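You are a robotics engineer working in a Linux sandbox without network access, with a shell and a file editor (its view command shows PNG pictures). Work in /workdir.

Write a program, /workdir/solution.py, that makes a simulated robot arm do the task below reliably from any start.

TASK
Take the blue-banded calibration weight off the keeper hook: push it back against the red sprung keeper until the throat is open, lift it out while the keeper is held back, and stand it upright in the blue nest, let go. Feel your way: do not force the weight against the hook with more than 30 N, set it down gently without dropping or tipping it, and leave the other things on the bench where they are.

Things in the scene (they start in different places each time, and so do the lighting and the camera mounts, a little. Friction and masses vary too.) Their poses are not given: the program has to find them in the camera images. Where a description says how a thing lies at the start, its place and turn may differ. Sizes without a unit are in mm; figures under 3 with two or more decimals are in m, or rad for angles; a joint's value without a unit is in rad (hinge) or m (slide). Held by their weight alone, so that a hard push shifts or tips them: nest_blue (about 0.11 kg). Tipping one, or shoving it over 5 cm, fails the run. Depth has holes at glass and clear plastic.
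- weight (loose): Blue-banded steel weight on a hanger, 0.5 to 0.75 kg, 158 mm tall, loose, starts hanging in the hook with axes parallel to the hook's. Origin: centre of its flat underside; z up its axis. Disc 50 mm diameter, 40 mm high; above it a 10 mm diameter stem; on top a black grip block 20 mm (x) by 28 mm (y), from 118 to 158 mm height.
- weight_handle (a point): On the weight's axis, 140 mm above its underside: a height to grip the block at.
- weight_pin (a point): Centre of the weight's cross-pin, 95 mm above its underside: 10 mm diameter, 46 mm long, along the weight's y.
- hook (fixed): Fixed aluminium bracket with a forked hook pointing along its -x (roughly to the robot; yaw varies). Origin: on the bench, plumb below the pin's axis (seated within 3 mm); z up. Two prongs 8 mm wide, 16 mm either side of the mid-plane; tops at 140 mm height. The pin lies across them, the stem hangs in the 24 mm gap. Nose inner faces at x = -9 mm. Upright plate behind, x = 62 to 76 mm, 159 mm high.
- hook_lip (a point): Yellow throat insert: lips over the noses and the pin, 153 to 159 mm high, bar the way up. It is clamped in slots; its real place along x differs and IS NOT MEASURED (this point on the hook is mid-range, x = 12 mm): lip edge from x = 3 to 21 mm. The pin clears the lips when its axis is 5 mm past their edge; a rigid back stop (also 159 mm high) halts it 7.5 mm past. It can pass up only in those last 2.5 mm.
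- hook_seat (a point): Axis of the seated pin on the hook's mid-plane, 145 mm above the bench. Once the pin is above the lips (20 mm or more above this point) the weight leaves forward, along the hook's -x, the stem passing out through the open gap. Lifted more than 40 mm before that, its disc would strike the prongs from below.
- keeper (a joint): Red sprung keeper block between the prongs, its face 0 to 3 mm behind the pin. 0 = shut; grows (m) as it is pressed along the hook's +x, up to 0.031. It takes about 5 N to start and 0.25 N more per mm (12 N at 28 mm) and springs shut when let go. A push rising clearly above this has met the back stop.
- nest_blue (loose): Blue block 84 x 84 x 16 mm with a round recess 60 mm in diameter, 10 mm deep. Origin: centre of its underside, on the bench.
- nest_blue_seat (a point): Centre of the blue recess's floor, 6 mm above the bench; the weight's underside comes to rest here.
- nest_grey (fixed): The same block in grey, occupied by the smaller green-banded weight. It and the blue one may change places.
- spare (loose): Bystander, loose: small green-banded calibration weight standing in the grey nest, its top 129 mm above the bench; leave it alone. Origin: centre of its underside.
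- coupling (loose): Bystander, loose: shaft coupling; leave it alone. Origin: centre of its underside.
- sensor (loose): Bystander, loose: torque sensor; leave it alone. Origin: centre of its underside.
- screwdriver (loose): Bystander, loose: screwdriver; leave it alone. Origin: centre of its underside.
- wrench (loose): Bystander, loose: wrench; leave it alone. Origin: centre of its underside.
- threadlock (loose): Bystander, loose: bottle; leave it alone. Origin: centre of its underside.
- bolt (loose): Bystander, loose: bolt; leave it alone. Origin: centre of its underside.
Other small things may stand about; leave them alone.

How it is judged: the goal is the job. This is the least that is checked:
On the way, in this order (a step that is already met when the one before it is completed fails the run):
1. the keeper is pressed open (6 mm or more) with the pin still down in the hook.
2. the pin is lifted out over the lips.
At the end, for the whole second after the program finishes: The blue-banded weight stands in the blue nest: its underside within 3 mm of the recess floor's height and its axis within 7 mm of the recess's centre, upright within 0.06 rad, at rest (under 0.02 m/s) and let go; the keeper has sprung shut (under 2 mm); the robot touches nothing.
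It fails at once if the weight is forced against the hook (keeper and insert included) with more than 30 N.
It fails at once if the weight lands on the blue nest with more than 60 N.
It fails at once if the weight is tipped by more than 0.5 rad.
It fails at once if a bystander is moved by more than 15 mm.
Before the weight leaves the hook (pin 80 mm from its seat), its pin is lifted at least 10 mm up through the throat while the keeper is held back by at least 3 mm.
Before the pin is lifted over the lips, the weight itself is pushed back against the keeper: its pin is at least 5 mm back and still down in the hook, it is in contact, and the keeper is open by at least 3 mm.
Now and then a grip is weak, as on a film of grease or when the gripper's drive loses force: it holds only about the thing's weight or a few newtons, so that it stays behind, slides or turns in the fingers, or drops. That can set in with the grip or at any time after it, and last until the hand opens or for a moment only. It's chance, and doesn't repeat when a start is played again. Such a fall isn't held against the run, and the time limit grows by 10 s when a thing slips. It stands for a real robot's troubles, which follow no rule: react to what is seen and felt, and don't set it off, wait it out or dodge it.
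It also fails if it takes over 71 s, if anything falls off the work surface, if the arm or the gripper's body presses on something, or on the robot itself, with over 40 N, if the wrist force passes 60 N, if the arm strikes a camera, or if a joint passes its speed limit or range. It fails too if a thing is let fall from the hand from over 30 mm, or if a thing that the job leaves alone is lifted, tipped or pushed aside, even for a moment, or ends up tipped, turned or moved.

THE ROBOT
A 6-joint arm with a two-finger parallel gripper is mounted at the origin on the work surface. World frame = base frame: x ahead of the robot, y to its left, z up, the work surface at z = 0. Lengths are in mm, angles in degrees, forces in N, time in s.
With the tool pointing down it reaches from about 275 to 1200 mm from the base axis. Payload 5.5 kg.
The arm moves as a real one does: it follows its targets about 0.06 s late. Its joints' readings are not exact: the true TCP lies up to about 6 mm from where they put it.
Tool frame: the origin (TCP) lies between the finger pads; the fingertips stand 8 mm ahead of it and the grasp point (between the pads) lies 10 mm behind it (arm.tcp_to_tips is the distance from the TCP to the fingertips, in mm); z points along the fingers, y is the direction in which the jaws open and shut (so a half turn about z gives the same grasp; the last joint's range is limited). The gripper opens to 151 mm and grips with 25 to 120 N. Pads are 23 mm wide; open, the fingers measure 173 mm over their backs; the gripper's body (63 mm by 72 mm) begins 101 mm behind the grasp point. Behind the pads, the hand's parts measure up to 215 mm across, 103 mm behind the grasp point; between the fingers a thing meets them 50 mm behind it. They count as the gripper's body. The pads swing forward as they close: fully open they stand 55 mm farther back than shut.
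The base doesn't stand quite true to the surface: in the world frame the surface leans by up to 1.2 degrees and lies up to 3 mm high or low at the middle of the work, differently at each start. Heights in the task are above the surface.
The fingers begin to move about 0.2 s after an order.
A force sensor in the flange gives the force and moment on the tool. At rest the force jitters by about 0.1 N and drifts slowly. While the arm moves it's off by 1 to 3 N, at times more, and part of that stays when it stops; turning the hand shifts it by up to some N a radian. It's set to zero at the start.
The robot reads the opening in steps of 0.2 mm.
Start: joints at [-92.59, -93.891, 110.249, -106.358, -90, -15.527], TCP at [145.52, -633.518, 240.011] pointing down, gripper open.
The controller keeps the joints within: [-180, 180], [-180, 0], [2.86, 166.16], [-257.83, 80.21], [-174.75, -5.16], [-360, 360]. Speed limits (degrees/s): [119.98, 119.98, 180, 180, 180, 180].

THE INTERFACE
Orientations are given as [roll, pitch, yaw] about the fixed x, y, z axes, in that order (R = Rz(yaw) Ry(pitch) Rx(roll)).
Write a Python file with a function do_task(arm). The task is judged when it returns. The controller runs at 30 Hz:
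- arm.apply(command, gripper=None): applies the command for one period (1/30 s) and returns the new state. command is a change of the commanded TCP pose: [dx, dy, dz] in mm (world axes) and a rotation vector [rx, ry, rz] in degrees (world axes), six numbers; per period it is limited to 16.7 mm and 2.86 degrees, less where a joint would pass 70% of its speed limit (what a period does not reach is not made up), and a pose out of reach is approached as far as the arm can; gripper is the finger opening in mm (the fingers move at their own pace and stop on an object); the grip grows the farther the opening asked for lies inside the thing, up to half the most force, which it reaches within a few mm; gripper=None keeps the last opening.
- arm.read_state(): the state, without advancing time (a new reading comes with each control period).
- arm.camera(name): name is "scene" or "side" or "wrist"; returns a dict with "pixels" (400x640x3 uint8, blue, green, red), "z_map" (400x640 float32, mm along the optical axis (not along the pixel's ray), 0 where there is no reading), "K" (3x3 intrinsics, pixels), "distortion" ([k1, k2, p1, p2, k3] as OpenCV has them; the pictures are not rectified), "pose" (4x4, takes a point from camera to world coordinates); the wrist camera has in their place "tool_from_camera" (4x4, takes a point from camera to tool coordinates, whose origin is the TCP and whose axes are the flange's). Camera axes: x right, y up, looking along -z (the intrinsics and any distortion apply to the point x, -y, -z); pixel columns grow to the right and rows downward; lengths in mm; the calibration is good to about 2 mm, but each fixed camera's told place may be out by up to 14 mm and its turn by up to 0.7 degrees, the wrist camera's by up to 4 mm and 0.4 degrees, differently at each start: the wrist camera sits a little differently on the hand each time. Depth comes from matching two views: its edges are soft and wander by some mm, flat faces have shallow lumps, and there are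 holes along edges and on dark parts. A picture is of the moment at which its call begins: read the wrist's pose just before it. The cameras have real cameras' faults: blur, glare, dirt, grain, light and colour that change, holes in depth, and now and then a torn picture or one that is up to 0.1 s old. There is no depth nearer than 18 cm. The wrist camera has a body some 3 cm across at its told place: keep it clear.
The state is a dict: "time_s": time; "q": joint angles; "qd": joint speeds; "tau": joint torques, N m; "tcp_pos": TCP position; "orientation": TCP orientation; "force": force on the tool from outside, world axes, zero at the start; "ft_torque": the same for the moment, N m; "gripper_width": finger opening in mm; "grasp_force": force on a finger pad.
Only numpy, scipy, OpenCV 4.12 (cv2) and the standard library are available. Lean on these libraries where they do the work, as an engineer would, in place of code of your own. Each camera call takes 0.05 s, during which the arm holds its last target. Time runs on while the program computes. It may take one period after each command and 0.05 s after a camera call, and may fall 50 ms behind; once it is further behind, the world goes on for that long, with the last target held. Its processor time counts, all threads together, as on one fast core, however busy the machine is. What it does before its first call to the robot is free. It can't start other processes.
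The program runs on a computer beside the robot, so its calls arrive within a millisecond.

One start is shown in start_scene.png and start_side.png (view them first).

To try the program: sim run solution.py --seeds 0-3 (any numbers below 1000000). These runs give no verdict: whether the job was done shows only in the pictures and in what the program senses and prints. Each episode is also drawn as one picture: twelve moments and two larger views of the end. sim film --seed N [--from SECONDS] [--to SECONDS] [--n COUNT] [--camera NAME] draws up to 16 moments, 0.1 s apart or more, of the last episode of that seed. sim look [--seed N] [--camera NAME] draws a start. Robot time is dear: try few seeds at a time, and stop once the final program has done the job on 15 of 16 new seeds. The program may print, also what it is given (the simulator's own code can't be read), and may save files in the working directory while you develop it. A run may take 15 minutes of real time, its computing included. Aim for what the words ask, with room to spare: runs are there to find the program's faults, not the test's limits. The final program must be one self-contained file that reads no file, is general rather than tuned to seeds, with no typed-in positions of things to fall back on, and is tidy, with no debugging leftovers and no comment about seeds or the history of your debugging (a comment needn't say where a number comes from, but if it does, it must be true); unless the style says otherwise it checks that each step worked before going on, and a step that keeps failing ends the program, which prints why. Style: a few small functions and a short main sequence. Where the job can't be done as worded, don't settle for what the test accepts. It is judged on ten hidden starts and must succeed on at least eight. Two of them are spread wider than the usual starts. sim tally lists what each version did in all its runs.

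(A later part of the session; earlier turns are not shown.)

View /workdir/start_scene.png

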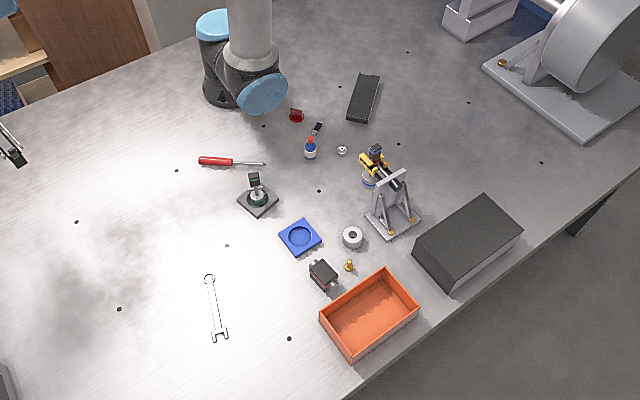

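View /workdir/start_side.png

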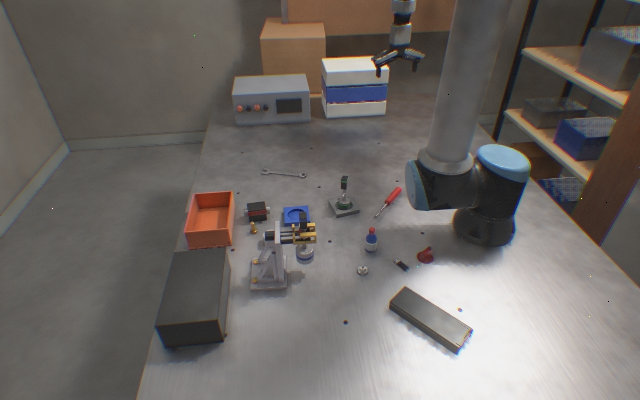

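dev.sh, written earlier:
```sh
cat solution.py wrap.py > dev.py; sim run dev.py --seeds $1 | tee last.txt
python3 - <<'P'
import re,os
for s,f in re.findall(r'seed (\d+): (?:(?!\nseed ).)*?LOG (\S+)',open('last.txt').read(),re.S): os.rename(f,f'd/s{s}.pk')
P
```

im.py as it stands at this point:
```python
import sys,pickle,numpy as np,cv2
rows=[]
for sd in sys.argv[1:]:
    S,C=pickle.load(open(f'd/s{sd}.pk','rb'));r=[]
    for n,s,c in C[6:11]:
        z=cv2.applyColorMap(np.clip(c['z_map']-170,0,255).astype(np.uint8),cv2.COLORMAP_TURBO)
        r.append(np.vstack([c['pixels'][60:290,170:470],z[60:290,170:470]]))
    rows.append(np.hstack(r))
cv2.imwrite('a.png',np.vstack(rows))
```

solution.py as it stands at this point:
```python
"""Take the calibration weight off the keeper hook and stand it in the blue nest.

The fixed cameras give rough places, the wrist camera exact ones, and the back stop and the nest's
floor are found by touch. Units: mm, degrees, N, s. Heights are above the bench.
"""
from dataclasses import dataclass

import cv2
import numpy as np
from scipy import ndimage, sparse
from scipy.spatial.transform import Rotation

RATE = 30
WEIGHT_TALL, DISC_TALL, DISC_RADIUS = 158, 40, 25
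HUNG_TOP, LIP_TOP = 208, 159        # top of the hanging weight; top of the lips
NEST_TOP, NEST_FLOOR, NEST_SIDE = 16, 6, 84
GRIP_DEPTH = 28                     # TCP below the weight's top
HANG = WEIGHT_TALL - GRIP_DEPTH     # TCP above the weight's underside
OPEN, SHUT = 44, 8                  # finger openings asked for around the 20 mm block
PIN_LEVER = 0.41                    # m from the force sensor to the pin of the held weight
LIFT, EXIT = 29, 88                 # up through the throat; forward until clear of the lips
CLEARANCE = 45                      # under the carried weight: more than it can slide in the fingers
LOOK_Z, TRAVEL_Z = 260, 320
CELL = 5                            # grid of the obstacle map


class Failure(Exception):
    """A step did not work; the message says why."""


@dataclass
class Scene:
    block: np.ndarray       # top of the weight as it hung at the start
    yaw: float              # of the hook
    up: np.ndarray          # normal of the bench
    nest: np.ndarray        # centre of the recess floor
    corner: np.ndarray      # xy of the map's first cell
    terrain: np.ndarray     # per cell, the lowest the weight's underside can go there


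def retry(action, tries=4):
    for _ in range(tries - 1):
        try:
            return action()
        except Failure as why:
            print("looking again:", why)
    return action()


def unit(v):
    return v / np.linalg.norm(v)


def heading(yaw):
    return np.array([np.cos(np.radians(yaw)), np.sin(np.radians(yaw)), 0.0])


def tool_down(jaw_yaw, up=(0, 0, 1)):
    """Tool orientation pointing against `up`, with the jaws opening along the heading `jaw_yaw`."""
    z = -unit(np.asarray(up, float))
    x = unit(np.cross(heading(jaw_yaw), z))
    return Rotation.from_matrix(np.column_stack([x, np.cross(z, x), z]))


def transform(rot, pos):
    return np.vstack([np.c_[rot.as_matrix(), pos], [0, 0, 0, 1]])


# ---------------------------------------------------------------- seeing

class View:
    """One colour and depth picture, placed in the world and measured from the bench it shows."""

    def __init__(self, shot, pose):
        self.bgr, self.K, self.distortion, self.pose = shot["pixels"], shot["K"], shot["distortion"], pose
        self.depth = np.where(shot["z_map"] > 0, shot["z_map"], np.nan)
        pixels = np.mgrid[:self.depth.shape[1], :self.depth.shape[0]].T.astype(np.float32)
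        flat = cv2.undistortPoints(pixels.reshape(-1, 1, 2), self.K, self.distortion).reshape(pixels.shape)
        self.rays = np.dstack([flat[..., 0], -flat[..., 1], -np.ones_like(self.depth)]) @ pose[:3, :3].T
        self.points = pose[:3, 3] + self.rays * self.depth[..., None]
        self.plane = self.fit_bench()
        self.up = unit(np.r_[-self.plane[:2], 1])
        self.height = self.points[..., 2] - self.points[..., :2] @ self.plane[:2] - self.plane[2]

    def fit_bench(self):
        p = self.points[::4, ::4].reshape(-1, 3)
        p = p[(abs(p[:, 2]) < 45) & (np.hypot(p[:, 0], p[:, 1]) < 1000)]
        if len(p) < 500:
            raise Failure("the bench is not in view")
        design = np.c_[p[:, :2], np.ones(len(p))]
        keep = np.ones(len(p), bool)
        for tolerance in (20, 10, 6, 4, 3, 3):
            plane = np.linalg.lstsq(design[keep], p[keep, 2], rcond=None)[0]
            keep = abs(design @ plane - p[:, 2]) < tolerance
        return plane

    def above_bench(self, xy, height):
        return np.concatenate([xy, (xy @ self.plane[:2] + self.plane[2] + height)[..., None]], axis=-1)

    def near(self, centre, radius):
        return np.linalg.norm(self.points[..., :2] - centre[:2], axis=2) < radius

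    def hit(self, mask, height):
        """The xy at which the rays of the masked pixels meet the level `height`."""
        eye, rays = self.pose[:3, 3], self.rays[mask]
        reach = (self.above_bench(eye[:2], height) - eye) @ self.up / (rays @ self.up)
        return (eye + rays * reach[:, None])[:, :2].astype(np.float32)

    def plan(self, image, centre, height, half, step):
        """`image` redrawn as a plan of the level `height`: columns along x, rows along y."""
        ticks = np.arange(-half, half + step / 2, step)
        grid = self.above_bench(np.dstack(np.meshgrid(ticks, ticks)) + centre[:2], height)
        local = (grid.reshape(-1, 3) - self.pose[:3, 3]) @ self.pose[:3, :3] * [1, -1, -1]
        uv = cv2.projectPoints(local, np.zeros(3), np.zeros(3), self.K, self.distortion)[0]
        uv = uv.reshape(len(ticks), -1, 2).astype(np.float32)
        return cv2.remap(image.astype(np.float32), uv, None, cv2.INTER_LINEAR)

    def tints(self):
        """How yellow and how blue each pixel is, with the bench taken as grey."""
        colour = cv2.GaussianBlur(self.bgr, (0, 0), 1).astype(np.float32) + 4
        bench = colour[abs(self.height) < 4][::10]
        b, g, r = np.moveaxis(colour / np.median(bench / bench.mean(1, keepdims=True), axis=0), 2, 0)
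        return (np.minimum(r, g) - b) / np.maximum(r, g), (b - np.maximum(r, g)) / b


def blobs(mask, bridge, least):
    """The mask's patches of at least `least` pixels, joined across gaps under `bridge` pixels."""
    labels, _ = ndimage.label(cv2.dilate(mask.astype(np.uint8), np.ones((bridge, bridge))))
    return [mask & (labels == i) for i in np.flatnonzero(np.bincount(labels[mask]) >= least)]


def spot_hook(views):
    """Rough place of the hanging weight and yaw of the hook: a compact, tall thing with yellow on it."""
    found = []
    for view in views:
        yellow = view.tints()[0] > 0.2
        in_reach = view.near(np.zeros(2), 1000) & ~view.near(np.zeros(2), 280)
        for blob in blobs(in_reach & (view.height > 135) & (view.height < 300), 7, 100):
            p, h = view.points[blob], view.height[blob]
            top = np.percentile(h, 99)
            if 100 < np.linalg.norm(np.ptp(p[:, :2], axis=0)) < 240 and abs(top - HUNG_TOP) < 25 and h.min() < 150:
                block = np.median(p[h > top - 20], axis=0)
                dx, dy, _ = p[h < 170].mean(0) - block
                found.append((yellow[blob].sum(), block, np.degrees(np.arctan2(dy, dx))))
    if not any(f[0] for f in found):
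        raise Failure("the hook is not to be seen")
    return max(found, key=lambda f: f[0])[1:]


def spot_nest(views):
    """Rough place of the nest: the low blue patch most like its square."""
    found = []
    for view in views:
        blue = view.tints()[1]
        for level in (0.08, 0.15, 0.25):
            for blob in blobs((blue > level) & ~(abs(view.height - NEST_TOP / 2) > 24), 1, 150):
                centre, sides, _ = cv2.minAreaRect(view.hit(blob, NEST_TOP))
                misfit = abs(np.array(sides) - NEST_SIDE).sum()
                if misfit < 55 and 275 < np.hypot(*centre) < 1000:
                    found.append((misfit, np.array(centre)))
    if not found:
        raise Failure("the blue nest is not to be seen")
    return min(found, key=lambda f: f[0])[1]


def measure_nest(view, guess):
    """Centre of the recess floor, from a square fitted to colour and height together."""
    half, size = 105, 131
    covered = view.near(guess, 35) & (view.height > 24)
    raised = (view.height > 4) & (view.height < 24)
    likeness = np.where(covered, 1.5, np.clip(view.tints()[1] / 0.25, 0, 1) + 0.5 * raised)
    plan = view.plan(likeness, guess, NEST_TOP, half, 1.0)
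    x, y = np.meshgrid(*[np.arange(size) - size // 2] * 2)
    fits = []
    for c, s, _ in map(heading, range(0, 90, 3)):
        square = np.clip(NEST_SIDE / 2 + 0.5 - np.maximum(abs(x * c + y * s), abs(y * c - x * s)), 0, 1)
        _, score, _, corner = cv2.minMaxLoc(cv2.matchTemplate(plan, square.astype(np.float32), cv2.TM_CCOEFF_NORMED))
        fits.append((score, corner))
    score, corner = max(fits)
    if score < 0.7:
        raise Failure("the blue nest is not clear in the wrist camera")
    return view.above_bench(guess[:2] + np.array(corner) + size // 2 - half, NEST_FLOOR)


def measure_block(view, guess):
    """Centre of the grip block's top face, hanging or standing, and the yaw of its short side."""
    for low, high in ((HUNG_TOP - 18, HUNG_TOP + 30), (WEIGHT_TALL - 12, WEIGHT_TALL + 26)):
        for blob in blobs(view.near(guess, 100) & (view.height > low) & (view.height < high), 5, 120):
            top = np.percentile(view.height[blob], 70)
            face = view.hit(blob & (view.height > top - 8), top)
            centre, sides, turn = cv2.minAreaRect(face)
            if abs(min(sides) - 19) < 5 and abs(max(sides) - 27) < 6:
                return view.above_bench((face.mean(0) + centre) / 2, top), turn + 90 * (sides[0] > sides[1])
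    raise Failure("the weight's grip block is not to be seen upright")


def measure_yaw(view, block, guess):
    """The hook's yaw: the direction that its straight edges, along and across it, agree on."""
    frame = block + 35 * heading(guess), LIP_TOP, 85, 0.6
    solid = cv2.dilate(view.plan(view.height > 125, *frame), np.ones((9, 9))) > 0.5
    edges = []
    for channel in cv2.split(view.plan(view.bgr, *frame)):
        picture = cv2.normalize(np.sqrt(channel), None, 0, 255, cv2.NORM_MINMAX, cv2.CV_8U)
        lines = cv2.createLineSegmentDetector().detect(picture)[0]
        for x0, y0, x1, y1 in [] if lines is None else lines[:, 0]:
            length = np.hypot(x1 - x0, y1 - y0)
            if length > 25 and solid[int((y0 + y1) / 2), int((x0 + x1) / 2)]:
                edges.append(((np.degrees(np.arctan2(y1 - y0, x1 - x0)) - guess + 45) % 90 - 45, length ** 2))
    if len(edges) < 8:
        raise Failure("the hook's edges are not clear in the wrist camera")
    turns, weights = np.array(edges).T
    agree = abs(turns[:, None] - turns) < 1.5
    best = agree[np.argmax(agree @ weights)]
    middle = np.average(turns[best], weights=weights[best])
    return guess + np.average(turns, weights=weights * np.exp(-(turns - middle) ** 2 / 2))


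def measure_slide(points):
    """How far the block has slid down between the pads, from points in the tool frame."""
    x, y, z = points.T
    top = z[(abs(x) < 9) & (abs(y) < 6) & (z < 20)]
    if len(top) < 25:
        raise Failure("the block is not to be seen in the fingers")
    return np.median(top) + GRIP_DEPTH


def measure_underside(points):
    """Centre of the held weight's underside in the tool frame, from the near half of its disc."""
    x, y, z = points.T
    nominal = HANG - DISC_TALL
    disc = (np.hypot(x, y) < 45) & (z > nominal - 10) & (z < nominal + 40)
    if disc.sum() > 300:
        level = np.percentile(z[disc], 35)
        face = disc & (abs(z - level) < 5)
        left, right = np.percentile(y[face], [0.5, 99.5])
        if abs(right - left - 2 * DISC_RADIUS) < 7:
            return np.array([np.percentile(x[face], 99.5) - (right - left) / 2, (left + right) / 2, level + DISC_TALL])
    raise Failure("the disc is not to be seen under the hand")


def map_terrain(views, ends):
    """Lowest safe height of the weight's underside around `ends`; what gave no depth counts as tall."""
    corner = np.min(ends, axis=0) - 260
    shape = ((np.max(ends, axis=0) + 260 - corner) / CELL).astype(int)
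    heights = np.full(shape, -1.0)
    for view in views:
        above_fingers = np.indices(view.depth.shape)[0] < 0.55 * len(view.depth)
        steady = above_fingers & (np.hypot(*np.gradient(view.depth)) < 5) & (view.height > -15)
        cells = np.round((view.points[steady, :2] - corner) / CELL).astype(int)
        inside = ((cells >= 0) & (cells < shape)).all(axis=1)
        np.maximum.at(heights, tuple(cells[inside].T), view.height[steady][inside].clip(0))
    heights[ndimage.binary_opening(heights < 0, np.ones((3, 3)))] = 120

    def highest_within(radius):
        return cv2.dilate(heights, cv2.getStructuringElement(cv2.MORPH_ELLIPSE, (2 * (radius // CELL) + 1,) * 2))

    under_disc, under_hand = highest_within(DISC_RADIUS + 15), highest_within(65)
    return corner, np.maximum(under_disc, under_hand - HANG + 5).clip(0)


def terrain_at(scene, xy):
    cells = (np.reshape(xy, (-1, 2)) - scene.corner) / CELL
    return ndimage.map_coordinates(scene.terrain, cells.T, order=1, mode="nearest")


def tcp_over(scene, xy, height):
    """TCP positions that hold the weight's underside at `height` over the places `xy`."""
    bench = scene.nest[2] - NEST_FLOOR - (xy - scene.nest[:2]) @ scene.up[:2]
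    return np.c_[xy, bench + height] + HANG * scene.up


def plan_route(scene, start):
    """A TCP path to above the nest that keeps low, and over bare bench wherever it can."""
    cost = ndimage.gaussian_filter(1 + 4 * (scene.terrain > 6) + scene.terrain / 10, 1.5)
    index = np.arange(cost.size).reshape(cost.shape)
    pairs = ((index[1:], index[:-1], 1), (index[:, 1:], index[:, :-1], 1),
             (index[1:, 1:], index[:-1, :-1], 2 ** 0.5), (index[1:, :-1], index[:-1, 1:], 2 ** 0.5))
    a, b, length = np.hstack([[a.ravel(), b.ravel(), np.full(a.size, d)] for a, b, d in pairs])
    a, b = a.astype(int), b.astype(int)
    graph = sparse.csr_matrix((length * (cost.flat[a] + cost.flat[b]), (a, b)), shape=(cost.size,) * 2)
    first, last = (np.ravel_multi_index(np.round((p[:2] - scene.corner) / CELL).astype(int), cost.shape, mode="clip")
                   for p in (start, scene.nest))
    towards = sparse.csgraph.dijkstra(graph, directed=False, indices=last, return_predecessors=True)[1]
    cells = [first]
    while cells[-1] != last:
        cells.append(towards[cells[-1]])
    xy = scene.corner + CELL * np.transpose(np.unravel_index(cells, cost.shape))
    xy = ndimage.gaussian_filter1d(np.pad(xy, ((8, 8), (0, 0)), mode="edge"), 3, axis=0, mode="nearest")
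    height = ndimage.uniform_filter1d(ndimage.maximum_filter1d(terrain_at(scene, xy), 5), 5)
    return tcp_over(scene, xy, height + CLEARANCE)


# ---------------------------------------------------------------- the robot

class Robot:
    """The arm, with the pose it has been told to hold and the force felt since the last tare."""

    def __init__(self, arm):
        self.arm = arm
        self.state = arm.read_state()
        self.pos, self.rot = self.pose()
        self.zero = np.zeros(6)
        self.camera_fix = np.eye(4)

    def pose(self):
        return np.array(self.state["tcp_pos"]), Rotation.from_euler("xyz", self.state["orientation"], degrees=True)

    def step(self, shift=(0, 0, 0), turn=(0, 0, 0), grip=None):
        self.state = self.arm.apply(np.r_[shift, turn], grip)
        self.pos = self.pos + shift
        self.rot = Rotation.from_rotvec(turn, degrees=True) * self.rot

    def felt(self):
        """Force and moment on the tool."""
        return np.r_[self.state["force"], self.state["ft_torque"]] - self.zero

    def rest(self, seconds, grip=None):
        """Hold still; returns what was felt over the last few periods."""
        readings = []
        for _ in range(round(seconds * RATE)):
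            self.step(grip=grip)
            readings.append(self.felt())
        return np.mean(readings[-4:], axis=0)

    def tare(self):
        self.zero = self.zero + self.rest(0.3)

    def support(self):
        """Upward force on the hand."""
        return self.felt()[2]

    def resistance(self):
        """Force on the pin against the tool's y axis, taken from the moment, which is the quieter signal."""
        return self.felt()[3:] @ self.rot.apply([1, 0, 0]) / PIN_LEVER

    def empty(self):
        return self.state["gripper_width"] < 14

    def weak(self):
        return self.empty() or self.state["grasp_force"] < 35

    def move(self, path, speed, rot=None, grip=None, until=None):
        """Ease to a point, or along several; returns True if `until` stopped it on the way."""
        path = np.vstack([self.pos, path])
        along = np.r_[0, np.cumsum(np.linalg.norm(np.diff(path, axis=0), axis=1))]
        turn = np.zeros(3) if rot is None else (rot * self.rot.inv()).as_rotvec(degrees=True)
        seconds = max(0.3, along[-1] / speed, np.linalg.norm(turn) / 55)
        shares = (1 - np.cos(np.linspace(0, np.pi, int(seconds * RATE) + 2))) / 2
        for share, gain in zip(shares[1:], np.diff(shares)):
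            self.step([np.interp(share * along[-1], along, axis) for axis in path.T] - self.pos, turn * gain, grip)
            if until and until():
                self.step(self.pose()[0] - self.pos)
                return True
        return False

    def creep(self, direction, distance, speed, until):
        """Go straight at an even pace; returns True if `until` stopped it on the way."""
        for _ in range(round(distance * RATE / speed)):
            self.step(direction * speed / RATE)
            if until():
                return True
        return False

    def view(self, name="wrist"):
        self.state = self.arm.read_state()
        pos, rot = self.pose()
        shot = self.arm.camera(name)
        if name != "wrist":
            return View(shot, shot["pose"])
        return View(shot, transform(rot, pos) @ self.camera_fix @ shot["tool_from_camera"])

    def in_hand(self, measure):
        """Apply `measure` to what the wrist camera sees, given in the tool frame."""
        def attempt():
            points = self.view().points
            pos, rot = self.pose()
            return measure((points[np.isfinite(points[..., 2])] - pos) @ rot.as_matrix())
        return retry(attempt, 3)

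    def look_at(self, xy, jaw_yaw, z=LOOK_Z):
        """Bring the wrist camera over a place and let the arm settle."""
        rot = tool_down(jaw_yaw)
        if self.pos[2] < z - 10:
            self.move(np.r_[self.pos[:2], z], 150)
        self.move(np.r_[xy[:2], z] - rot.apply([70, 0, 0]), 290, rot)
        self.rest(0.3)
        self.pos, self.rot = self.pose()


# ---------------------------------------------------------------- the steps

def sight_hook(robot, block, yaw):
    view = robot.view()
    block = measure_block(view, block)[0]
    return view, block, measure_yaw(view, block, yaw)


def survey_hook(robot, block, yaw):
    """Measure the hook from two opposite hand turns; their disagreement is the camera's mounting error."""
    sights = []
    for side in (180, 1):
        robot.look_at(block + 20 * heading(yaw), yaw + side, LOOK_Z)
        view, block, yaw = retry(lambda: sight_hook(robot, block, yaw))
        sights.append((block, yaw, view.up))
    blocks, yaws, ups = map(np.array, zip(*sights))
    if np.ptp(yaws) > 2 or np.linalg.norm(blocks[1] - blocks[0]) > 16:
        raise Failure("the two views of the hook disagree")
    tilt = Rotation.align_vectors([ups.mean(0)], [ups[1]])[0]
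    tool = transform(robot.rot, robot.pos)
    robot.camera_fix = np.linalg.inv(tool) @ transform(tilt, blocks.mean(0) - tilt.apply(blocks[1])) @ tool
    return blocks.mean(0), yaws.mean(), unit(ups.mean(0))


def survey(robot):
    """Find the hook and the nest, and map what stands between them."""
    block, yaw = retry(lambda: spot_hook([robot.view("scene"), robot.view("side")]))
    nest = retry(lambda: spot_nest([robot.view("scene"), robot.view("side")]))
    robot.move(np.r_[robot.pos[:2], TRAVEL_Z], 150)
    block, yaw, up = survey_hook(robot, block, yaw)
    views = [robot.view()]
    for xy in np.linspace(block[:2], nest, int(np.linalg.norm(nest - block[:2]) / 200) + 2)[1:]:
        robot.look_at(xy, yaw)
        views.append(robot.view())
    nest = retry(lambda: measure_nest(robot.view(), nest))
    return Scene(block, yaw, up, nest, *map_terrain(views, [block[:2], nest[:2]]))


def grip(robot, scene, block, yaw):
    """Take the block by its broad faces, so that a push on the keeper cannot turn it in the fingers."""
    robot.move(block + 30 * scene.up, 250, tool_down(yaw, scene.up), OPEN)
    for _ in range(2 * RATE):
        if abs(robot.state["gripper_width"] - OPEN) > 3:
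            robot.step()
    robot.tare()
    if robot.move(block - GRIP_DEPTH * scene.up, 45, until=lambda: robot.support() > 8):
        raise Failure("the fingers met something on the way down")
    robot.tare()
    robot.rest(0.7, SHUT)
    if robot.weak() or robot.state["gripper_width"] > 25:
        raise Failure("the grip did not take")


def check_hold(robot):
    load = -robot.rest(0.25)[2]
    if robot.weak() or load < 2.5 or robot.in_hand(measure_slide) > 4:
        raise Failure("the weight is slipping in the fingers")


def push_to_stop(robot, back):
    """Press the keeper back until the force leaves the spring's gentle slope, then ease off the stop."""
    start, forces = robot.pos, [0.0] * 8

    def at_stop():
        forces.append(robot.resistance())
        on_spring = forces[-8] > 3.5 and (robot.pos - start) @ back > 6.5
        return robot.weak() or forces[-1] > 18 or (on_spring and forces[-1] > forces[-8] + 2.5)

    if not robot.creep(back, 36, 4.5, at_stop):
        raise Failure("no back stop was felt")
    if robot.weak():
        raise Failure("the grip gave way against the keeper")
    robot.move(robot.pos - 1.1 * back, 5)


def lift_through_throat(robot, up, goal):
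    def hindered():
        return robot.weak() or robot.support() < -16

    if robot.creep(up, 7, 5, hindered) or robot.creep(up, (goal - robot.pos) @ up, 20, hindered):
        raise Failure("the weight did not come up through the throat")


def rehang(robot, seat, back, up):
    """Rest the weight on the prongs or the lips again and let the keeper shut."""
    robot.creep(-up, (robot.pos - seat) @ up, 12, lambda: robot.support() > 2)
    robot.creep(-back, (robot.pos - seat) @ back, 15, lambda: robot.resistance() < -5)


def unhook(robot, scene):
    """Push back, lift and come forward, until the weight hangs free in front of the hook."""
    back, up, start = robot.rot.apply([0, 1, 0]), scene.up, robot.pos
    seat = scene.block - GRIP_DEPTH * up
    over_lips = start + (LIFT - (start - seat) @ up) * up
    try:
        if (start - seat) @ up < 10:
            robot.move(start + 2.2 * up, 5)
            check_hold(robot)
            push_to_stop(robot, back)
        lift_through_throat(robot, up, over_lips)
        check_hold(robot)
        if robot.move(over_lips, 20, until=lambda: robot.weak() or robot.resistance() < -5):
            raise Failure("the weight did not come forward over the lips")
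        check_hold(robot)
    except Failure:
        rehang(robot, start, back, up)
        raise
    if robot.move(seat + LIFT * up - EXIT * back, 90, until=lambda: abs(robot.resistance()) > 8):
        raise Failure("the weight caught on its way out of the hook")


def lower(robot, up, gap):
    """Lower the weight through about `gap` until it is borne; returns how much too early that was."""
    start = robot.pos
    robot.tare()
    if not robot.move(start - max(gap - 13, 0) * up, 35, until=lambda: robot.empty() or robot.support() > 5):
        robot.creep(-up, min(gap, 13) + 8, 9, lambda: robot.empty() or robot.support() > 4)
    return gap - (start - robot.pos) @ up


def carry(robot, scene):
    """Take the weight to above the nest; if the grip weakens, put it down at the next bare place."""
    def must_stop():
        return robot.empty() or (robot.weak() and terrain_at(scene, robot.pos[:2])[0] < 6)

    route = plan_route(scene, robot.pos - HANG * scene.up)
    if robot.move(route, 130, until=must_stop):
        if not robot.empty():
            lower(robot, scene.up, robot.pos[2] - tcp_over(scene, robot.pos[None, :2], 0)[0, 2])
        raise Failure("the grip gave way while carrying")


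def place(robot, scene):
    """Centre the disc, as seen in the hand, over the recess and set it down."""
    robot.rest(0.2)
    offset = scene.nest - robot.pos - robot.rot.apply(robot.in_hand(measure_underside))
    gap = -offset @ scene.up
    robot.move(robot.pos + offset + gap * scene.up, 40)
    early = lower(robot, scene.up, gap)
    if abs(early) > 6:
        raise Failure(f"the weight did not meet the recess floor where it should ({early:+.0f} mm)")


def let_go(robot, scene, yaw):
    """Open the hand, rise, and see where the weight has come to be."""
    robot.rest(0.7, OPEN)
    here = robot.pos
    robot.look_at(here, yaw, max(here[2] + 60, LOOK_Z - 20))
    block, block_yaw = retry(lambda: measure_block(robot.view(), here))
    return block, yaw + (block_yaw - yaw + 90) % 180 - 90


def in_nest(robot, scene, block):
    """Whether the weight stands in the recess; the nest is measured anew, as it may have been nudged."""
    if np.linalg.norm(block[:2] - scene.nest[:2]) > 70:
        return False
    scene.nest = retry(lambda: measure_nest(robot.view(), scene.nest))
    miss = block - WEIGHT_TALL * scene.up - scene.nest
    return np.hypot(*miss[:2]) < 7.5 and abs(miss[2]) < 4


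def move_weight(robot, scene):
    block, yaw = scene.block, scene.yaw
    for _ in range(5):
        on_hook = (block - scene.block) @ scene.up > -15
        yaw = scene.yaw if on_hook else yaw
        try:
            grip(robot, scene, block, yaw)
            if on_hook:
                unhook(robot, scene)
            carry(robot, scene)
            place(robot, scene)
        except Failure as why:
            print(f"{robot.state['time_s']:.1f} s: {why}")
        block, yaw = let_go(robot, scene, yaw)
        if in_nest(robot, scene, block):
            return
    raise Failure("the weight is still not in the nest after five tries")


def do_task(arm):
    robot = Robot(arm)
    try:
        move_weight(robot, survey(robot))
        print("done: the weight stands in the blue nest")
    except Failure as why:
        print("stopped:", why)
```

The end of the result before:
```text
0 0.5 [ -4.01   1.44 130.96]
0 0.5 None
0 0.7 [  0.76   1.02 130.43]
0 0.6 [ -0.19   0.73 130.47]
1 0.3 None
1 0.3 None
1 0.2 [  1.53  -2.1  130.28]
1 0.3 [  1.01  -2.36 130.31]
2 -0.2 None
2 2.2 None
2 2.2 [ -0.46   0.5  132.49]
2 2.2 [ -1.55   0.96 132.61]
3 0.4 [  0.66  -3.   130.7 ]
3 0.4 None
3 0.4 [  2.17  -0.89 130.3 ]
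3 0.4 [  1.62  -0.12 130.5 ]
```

```bash
cd /workdir; python3 - <<'E'
s=open('solution.py').read()
def rep(a,b):
    global s
    assert s.count(a)==1,a
    s=s.replace(a,b)
rep("from scipy import ndimage, sparse\n","from scipy import ndimage\nfrom scipy.sparse import csgraph, csr_matrix\n")
rep("sparse.csr_matrix(","csr_matrix(");rep("sparse.csgraph.dij","csgraph.dij")
rep('''    def in_hand(self, measure):
        """Apply `measure` to what the wrist camera sees, given in the tool frame."""
''','''    def in_hand(self, measure, unmoved):
        """Apply `measure` to the wrist camera's points in the tool frame; `unmoved` if they show nothing."""
''')
rep('''        return retry(attempt, 3)
''','''
        try:
            return retry(attempt, 3)
        except Failure as why:
            print("going by touch alone:", why)
            return unmoved
''')
rep("in_hand(measure_slide)","in_hand(measure_slide, 0)")
rep("in_hand(measure_underside)","in_hand(measure_underside, [0, 0, HANG])")
rep('''    for side in (180, 1):
        robot.look_at(block + 20 * heading(yaw), yaw + side, LOOK_Z)
''','''    for jaw_yaw in (yaw + 180, yaw + 359):
        robot.look_at(block + 20 * heading(yaw), jaw_yaw)
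''')
rep('''        check_hold(robot)
    except Failure:
        rehang(robot, start, back, up)
        raise
    if robot.move(seat + LIFT * up - EXIT * back, 90, until=lambda: abs(robot.resistance()) > 8):
        raise Failure("the weight caught on its way out of the hook")
''','''        check_hold(robot)
        if robot.move(seat + LIFT * up - EXIT * back, 90, until=lambda: robot.resistance() < -8):
            raise Failure("the weight caught on its way out of the hook")
    except Failure:
        rehang(robot, start, back, up)
        raise
''')
a=s.index("    start = robot.pos\n    robot.tare()\n    if not robot.move(start - max");b=s.index("    return gap - (start")
s=s[:a]+'''    def borne():
        return robot.empty() or robot.support() > 4

    start = robot.pos
    robot.tare()
    if not robot.move(start - max(gap - 13, 0) * up, 35, until=borne):
        robot.tare()
    while robot.creep(-up, gap + 8 - (start - robot.pos) @ up, 9, borne):
        if robot.empty() or robot.rest(0.2)[2] > 3:
            break
'''+s[b:]
rep("max(here[2] + 60, LOOK_Z - 20)","max(here[2] + 50, LOOK_Z)")
open('solution.py','w').write(s)
E
cat > wrap.py <<'E'

import pickle as _pk, os as _os, time as _tm
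np.set_printoptions(precision=1,suppress=True,legacy='1.25')
_do=do_task;_X={}
class _Log:
    def __init__(s,a): s.a=a;s.S=[];s.C=[];s.tcp_to_tips=a.tcp_to_tips
    def apply(s,c,g=None):
        st=s.a.apply(c,g);s.S.append((np.array(c),g,st));return st
    def read_state(s): return s.a.read_state()
    def camera(s,n):
        st=s.a.read_state();c=s.a.camera(n);s.C.append((n,st,c));return c
_line=[]
def _tr(name,show=lambda r,a:''):
    f=globals()[name]
    def g(*a,**k):
        r=f(*a,**k);_line.append('%s@%.1f %s'%(name,_X['L'].read_state()['time_s'],show(r,a)));return r
    globals()[name]=g
def _keep(k):
    def f(r,a): _X[k]=vars(r).copy() if k=='scene' else r;return ''
    return f
_tr('survey',_keep('scene'));_tr('plan_route',_keep('route'));_tr('grip');_tr('unhook');_tr('carry');_tr('rehang')
_tr('push_to_stop',lambda r,a:'F%.1f'%a[0].resistance());_tr('measure_slide',lambda r,a:'%.1f'%r);_tr('measure_underside',lambda r,a:r)
_tr('lower',lambda r,a:'%.1f'%r);_tr('in_nest',lambda r,a:a[2]-158*a[1].up-a[1].nest)
def do_task(arm):
    L=_X['L']=_Log(arm)
    try:_do(L)
    finally:
        print(' | '.join(_line));del _X['L']
        w=[s['time_s'] for c,g,s in L.S if 14<s['gripper_width']<23 and 0<s['grasp_force']<40]
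        if len(w)>3:print('WEAK',w[0],w[-1],len(w))
        f='d/L%d.pk'%(_tm.time_ns()//1000%10**10);print('LOG',f);_pk.dump((L.S,L.C,_X),open(f,'wb'))
E
sed -i 's/^S,C=pickle/S,C,*_=pickle/' tr.py
cat > mp.py <<'E'
import sys,pickle,numpy as np,cv2
r=[]
for sd in sys.argv[1:]:
    S,C,X=pickle.load(open(f'd/s{sd}.pk','rb'));sc=X['scene']
    im=cv2.applyColorMap(np.clip(sc['terrain']*1.2,0,255).astype(np.uint8),cv2.COLORMAP_TURBO)
    im=cv2.resize(im,None,fx=3,fy=3,interpolation=0)
    for p in X.get('route',[]):
        u=(p[:2]-sc['corner'])/5*3;cv2.circle(im,(int(u[1]),int(u[0])),2,(255,255,255),-1)
    if 'route' in X:print(sd,(X['route'][::5,2]-130-sc['nest'][2]+6).round())
    o=np.zeros((450,750,3),np.uint8);im=im[:450,:750];o[:im.shape[0],:im.shape[1]]=im;r.append(o)
if len(r)%2:r.append(0*o)
cv2.imwrite('a.png',np.vstack([np.hstack(r[i:i+2]) for i in range(0,len(r),2)]))
E
bash dev.sh 4-7; python3 mp.py 4 5 6 7
```

View /workdir/a.png

```text
seed 4: ran (35.54 s, 0.39 s of it while the program computed)
  peaks (forces smoothed over 0.04 s; joint_speed as a share of its limit): {'wrist_N': 14.33, 'joint_speed': 0.51}
  printed:
    done: the weight stands in the blue nest
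    survey@9.4  | grip@12.9  | measure_slide@13.7 0.6 | push_to_stop@20.6 F11.6 | measure_slide@23.3 0.6 | measure_slide@25.1 0.6 | unhook@26.1  | plan_route@26.1  | carry@27.8  | measure_underside@28.1 [  1.6  -0.  130.3] | lower@31.9 0.1 | in_nest@34.2 [-0.4 -1.5 -0.4]
    LOG d/L3733592784.pk
seed 5: ran (35.9 s, 0.2 s of it while the program computed)
  peaks (forces smoothed over 0.04 s; joint_speed as a share of its limit): {'wrist_N': 11.21, 'joint_speed': 0.53}
  printed:
    done: the weight stands in the blue nest
    survey@9.6  | grip@13.6  | measure_slide@14.3 0.8 | push_to_stop@18.2 F7.7 | measure_slide@20.9 0.8 | measure_slide@22.0 0.8 | unhook@23.0  | plan_route@23.0  | carry@28.0  | measure_underside@28.3 [  0.7  -0.5 130.2] | lower@32.3 -1.1 | in_nest@34.5 [ 0.1 -1.  -0.9]
    LOG d/L3731912747.pk
seed 6: ran (40.03 s, 0.31 s of it while the program computed)
  peaks (forces smoothed over 0.04 s; joint_speed as a share of its limit): {'wrist_N': 13.58, 'joint_speed': 0.61}
  printed:
    done: the weight stands in the blue nest
    survey@11.3  | grip@16.0  | measure_slide@16.8 0.9 | push_to_stop@22.8 F10.9 | measure_slide@25.6 0.9 | measure_slide@27.1 0.9 | unhook@28.1  | plan_route@28.1  | carry@32.2  | measure_underside@32.5 [  1.9  -0.3 130.2] | lower@36.5 -0.8 | in_nest@38.7 [-0.4 -1.2 -1.2]
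    LOG d/L3740025416.pk
seed 7: ran (42.08 s, 0.33 s of it while the program computed)
  peaks (forces smoothed over 0.04 s; joint_speed as a share of its limit): {'wrist_N': 14.22, 'joint_speed': 0.59}
  printed:
    done: the weight stands in the blue nest
    survey@11.7  | grip@16.6  | measure_slide@17.4 1.0 | push_to_stop@24.3 F11.2 | measure_slide@27.0 0.9 | measure_slide@28.7 0.9 | unhook@29.7  | plan_route@29.7  | carry@34.3  | measure_underside@34.6 [  1.8  -0.1 130.5] | lower@38.5 -0.2 | in_nest@40.7 [-1.1 -0.1 -0.5]
    LOG d/L3738317922.pk
seed 4 drawn, picture: /workdir/pics/film_20_4.png
seed 5 drawn, picture: /workdir/pics/film_20_5.png
seed 6 drawn, picture: /workdir/pics/film_20_6.png
seed 7 drawn, picture: /workdir/pics/film_20_7.png
4 run
4 [47. 48. 61. 64. 64. 62. 64. 64. 64. 64. 64.]
5 [167. 167. 134.  56.  50.  49.  67.  89.  88.  57.  48.  48.  48.  50.
  63.  63.  64.  64.  64.]
6 [80. 80. 79. 66. 52. 52. 53. 53. 51. 50. 50. 50. 49. 49. 49. 49. 51. 63.
 64. 64. 64. 64. 64.]
7 [83. 81. 61. 56. 55. 54. 54. 54. 54. 53. 53. 53. 53. 53. 53. 53. 52. 51.
 50. 60. 65. 65. 64. 65. 65.]
```

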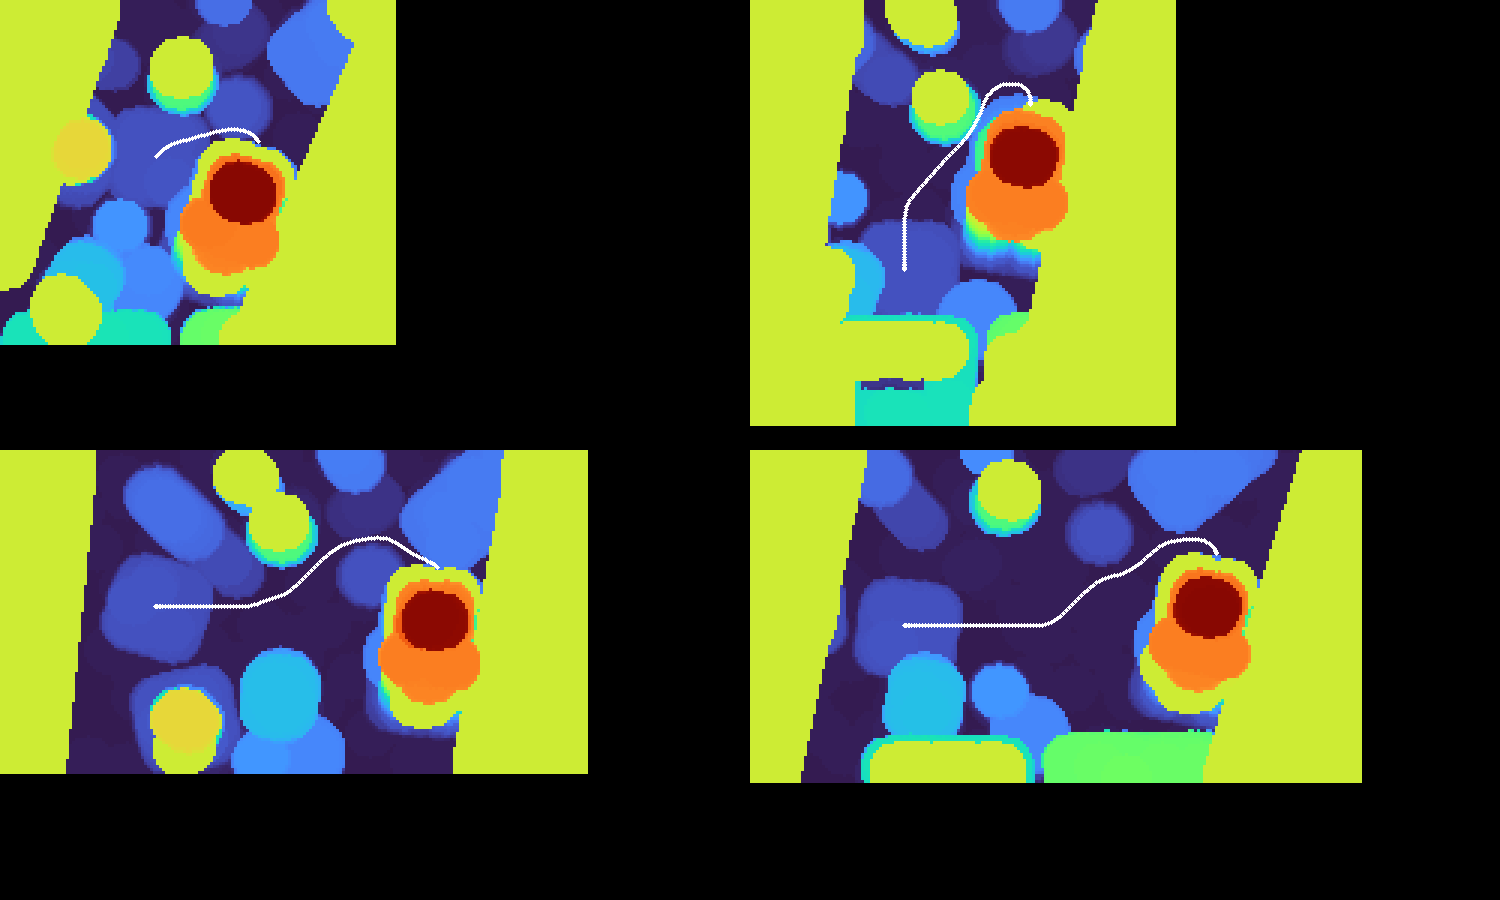

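```bash
cd /workdir; python3 - <<'E'
s=open('solution.py').read()
def rep(a,b):
    global s
    assert s.count(a)==1,a
    s=s.replace(a,b)
rep("99.5) - (right - left) / 2,","99.5) - DISC_RADIUS,")
rep("np.ones((3, 3)))] = 120","np.ones((4, 4)))] = 120")
rep('''        sights.append((block, yaw, view.up))
    blocks, yaws, ups = map(np.array, zip(*sights))
''','''        sights.append((block, yaw, view.up))
        views.append(view)
    blocks, yaws, ups = map(np.array, zip(*sights))
''')
rep("    sights = []\n","    sights, views = [], []\n")
rep("unit(ups.mean(0))\n","unit(ups.mean(0)), views\n")
rep('''    block, yaw, up = survey_hook(robot, block, yaw)
    views = [robot.view()]
''','''    block, yaw, up, views = survey_hook(robot, block, yaw)
''')
open('solution.py','w').write(s)
E
cat > v9.py <<'E'
import solution as S,pickle,numpy as np,cv2
from scipy.spatial.transform import Rotation as Rot
np.set_printoptions(precision=2,suppress=True,linewidth=200)
for sd in (4,5,6,7):
    _,C,X=pickle.load(open(f'd/s{sd}.pk','rb'));sc=S.Scene(**X['scene']);V=[]
    for n,s,c in C[4:]:
        if s['gripper_width']<140:break
        R=Rot.from_euler('xyz',s['orientation'],degrees=True);V.append(S.View(c,S.transform(R,s['tcp_pos'])@c['tool_from_camera']))
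    sc.corner,sc.terrain=S.map_terrain(V,[sc.block[:2],sc.nest[:2]])
    r=S.plan_route(sc,sc.block-88*S.heading(sc.yaw));print(sd,(r[::5,2]-124-sc.nest[2]).round())
    print('bottle',[round(np.nanmax(np.where(v.near(np.array([385,25]),45),v.height,0)[:200])) for v in V])
E
python3 v9.py
cat > inj.py <<'E'

# development only: fake a weak grip reading / let the weight go at a chosen step
_PLAN=['throat','lips','carryweak','carrydrop']
_i=0
while True:
    try: _os.mkdir('d/claim%d'%_i);break
    except FileExistsError:_i+=1
_mode=_PLAN[_i%4];print('MODE',_mode)
_F={'n':None,'used':False}
def _arm(name,n,after=False):
    f=globals()[name]
    def g(*a,**k):
        if after:r=f(*a,**k)
        if not _F['used']:_F['used']=True;_F['n']=n
        return r if after else f(*a,**k)
    globals()[name]=g
if _mode=='throat':_arm('lift_through_throat',55)
if _mode=='lips':_arm('lift_through_throat',28,True)
if _mode in('carryweak','carrydrop'):_arm('carry',60)
_ap=_Log.apply
def _apply(s,c,g=None):
    if _F['n'] is not None:
        _F['n']-=1
        if _mode=='carrydrop':
            if _F['n']==0:g=26
            if _F['n']==-8:g=8;_F['n']=None
        elif g==OPEN:_F['n']=None
    st=_ap(s,c,g)
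    if _F['n'] is not None and _F['n']<0 and _mode!='carrydrop':st=dict(st,grasp_force=15.)
    if _F['n'] is not None and _F['n']<0 and _mode=='carrydrop':st=dict(st,grasp_force=60.)
    return st
_Log.apply=_apply
E
sed 's/wrap.py >/wrap.py inj.py >/' dev.sh > devi.sh; bash devi.sh 8-11
```

```text
4 [50. 57. 68. 76. 67. 63. 64. 64. 64. 64. 64.]
bottle [0, 0, 0, 87, 86]
5 [84. 84. 82. 56. 51. 50. 50. 49. 49. 52. 59. 59. 52. 47. 47. 47. 47. 47. 48. 56. 63. 64. 64. 64. 64.]
bottle [4, 4, 5, 26, 51, 50]
6 [82. 82. 79. 63. 52. 52. 53. 53. 51. 50. 50. 50. 49. 49. 49. 49. 51. 64. 65. 65. 64. 64. 64.]
bottle [0, 0, 0, 82, 86, 0, 0]
7 [85. 83. 61. 56. 55. 54. 54. 54. 54. 54. 53. 53. 53. 53. 53. 53. 52. 51. 50. 59. 65. 65. 65. 65. 65.]
bottle [0, 0, 0, 3, 86, 0, 0]
seed 8: ran (31.76 s, 0.24 s of it while the program computed)
  peaks (forces smoothed over 0.04 s; joint_speed as a share of its limit): {'wrist_N': 11.2, 'joint_speed': 0.61}
  printed:
    MODE carrydrop
    28.4 s: the grip gave way while carrying
    looking again: the weight's grip block is not to be seen upright
    looking again: the weight's grip block is not to be seen upright
    looking again: the weight's grip block is not to be seen upright
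    stopped: the weight's grip block is not to be seen upright
    survey@11.7  | grip@16.5  | measure_slide@17.3 0.6 | push_to_stop@21.0 F8.1 | measure_slide@23.7 0.6 | measure_slide@24.7 0.5 | unhook@25.7  | plan_route@25.7  | lower@28.4 48.4
    LOG d/L3824592905.pk
seed 9: ran (51.08 s, 0.47 s of it while the program computed)
  peaks (forces smoothed over 0.04 s; joint_speed as a share of its limit): {'wrist_N': 11.29, 'joint_speed': 0.53}
  printed:
    MODE throat
    24.5 s: the weight did not come up through the throat
    done: the weight stands in the blue nest
    survey@11.3  | grip@16.1  | measure_slide@16.9 0.6 | push_to_stop@20.3 F7.7 | rehang@24.5  | in_nest@26.4 [-43.5 478.1  40.3] | grip@29.3  | measure_slide@30.1 0.8 | push_to_stop@33.4 F7.6 | measure_slide@36.0 0.8 | measure_slide@37.0 0.8 | unhook@38.0  | plan_route@38.0  | carry@43.3  | measure_underside@43.6 [ -1.6   0.2 130.2] | lower@47.5 0.1 | in_nest@49.7 [-1.   2.2 -0.3]
    LOG d/L3847260980.pk
seed 10: ran (35.85 s, 0.33 s of it while the program computed)
  peaks (forces smoothed over 0.04 s; joint_speed as a share of its limit): {'wrist_N': 12.6, 'joint_speed': 0.52}
  printed:
    MODE carryweak
    done: the weight stands in the blue nest
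    survey@10.1  | grip@14.2  | measure_slide@14.9 0.5 | push_to_stop@20.2 F9.5 | measure_slide@22.9 0.5 | measure_slide@24.3 0.5 | unhook@25.3  | plan_route@25.3  | carry@28.1  | measure_underside@28.4 [ -0.7   0.7 130.4] | lower@32.2 0.1 | in_nest@34.5 [-0.6  1.3  0.3]
    LOG d/L3826581157.pk
seed 11: ran (51.02 s, 0.45 s of it while the program computed)
  peaks (forces smoothed over 0.04 s; joint_speed as a share of its limit): {'wrist_N': 15.06, 'joint_speed': 0.58}
  printed:
    MODE lips
    29.7 s: the weight did not come forward over the lips
    done: the weight stands in the blue nest
    survey@11.1  | grip@16.0  | measure_slide@16.8 0.8 | push_to_stop@24.4 F11.9 | measure_slide@27.1 0.8 | rehang@29.7  | in_nest@31.5 [-84.5 493.8  57.6] | grip@34.5  | measure_slide@36.3 0.7 | measure_slide@37.0 0.7 | unhook@38.0  | plan_route@38.0  | carry@43.3  | measure_underside@43.5 [ -1.2  -0.1 130.2] | lower@47.4 -0.2 | in_nest@49.6 [ 0.5  2.7 -0.6]
    LOG d/L3840818550.pk
seed 8 drawn, picture: /workdir/pics/film_24_8.png
seed 9 drawn, picture: /workdir/pics/film_24_9.png
seed 10 drawn, picture: /workdir/pics/film_24_10.png
seed 11 drawn, picture: /workdir/pics/film_24_11.png
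4 run
```

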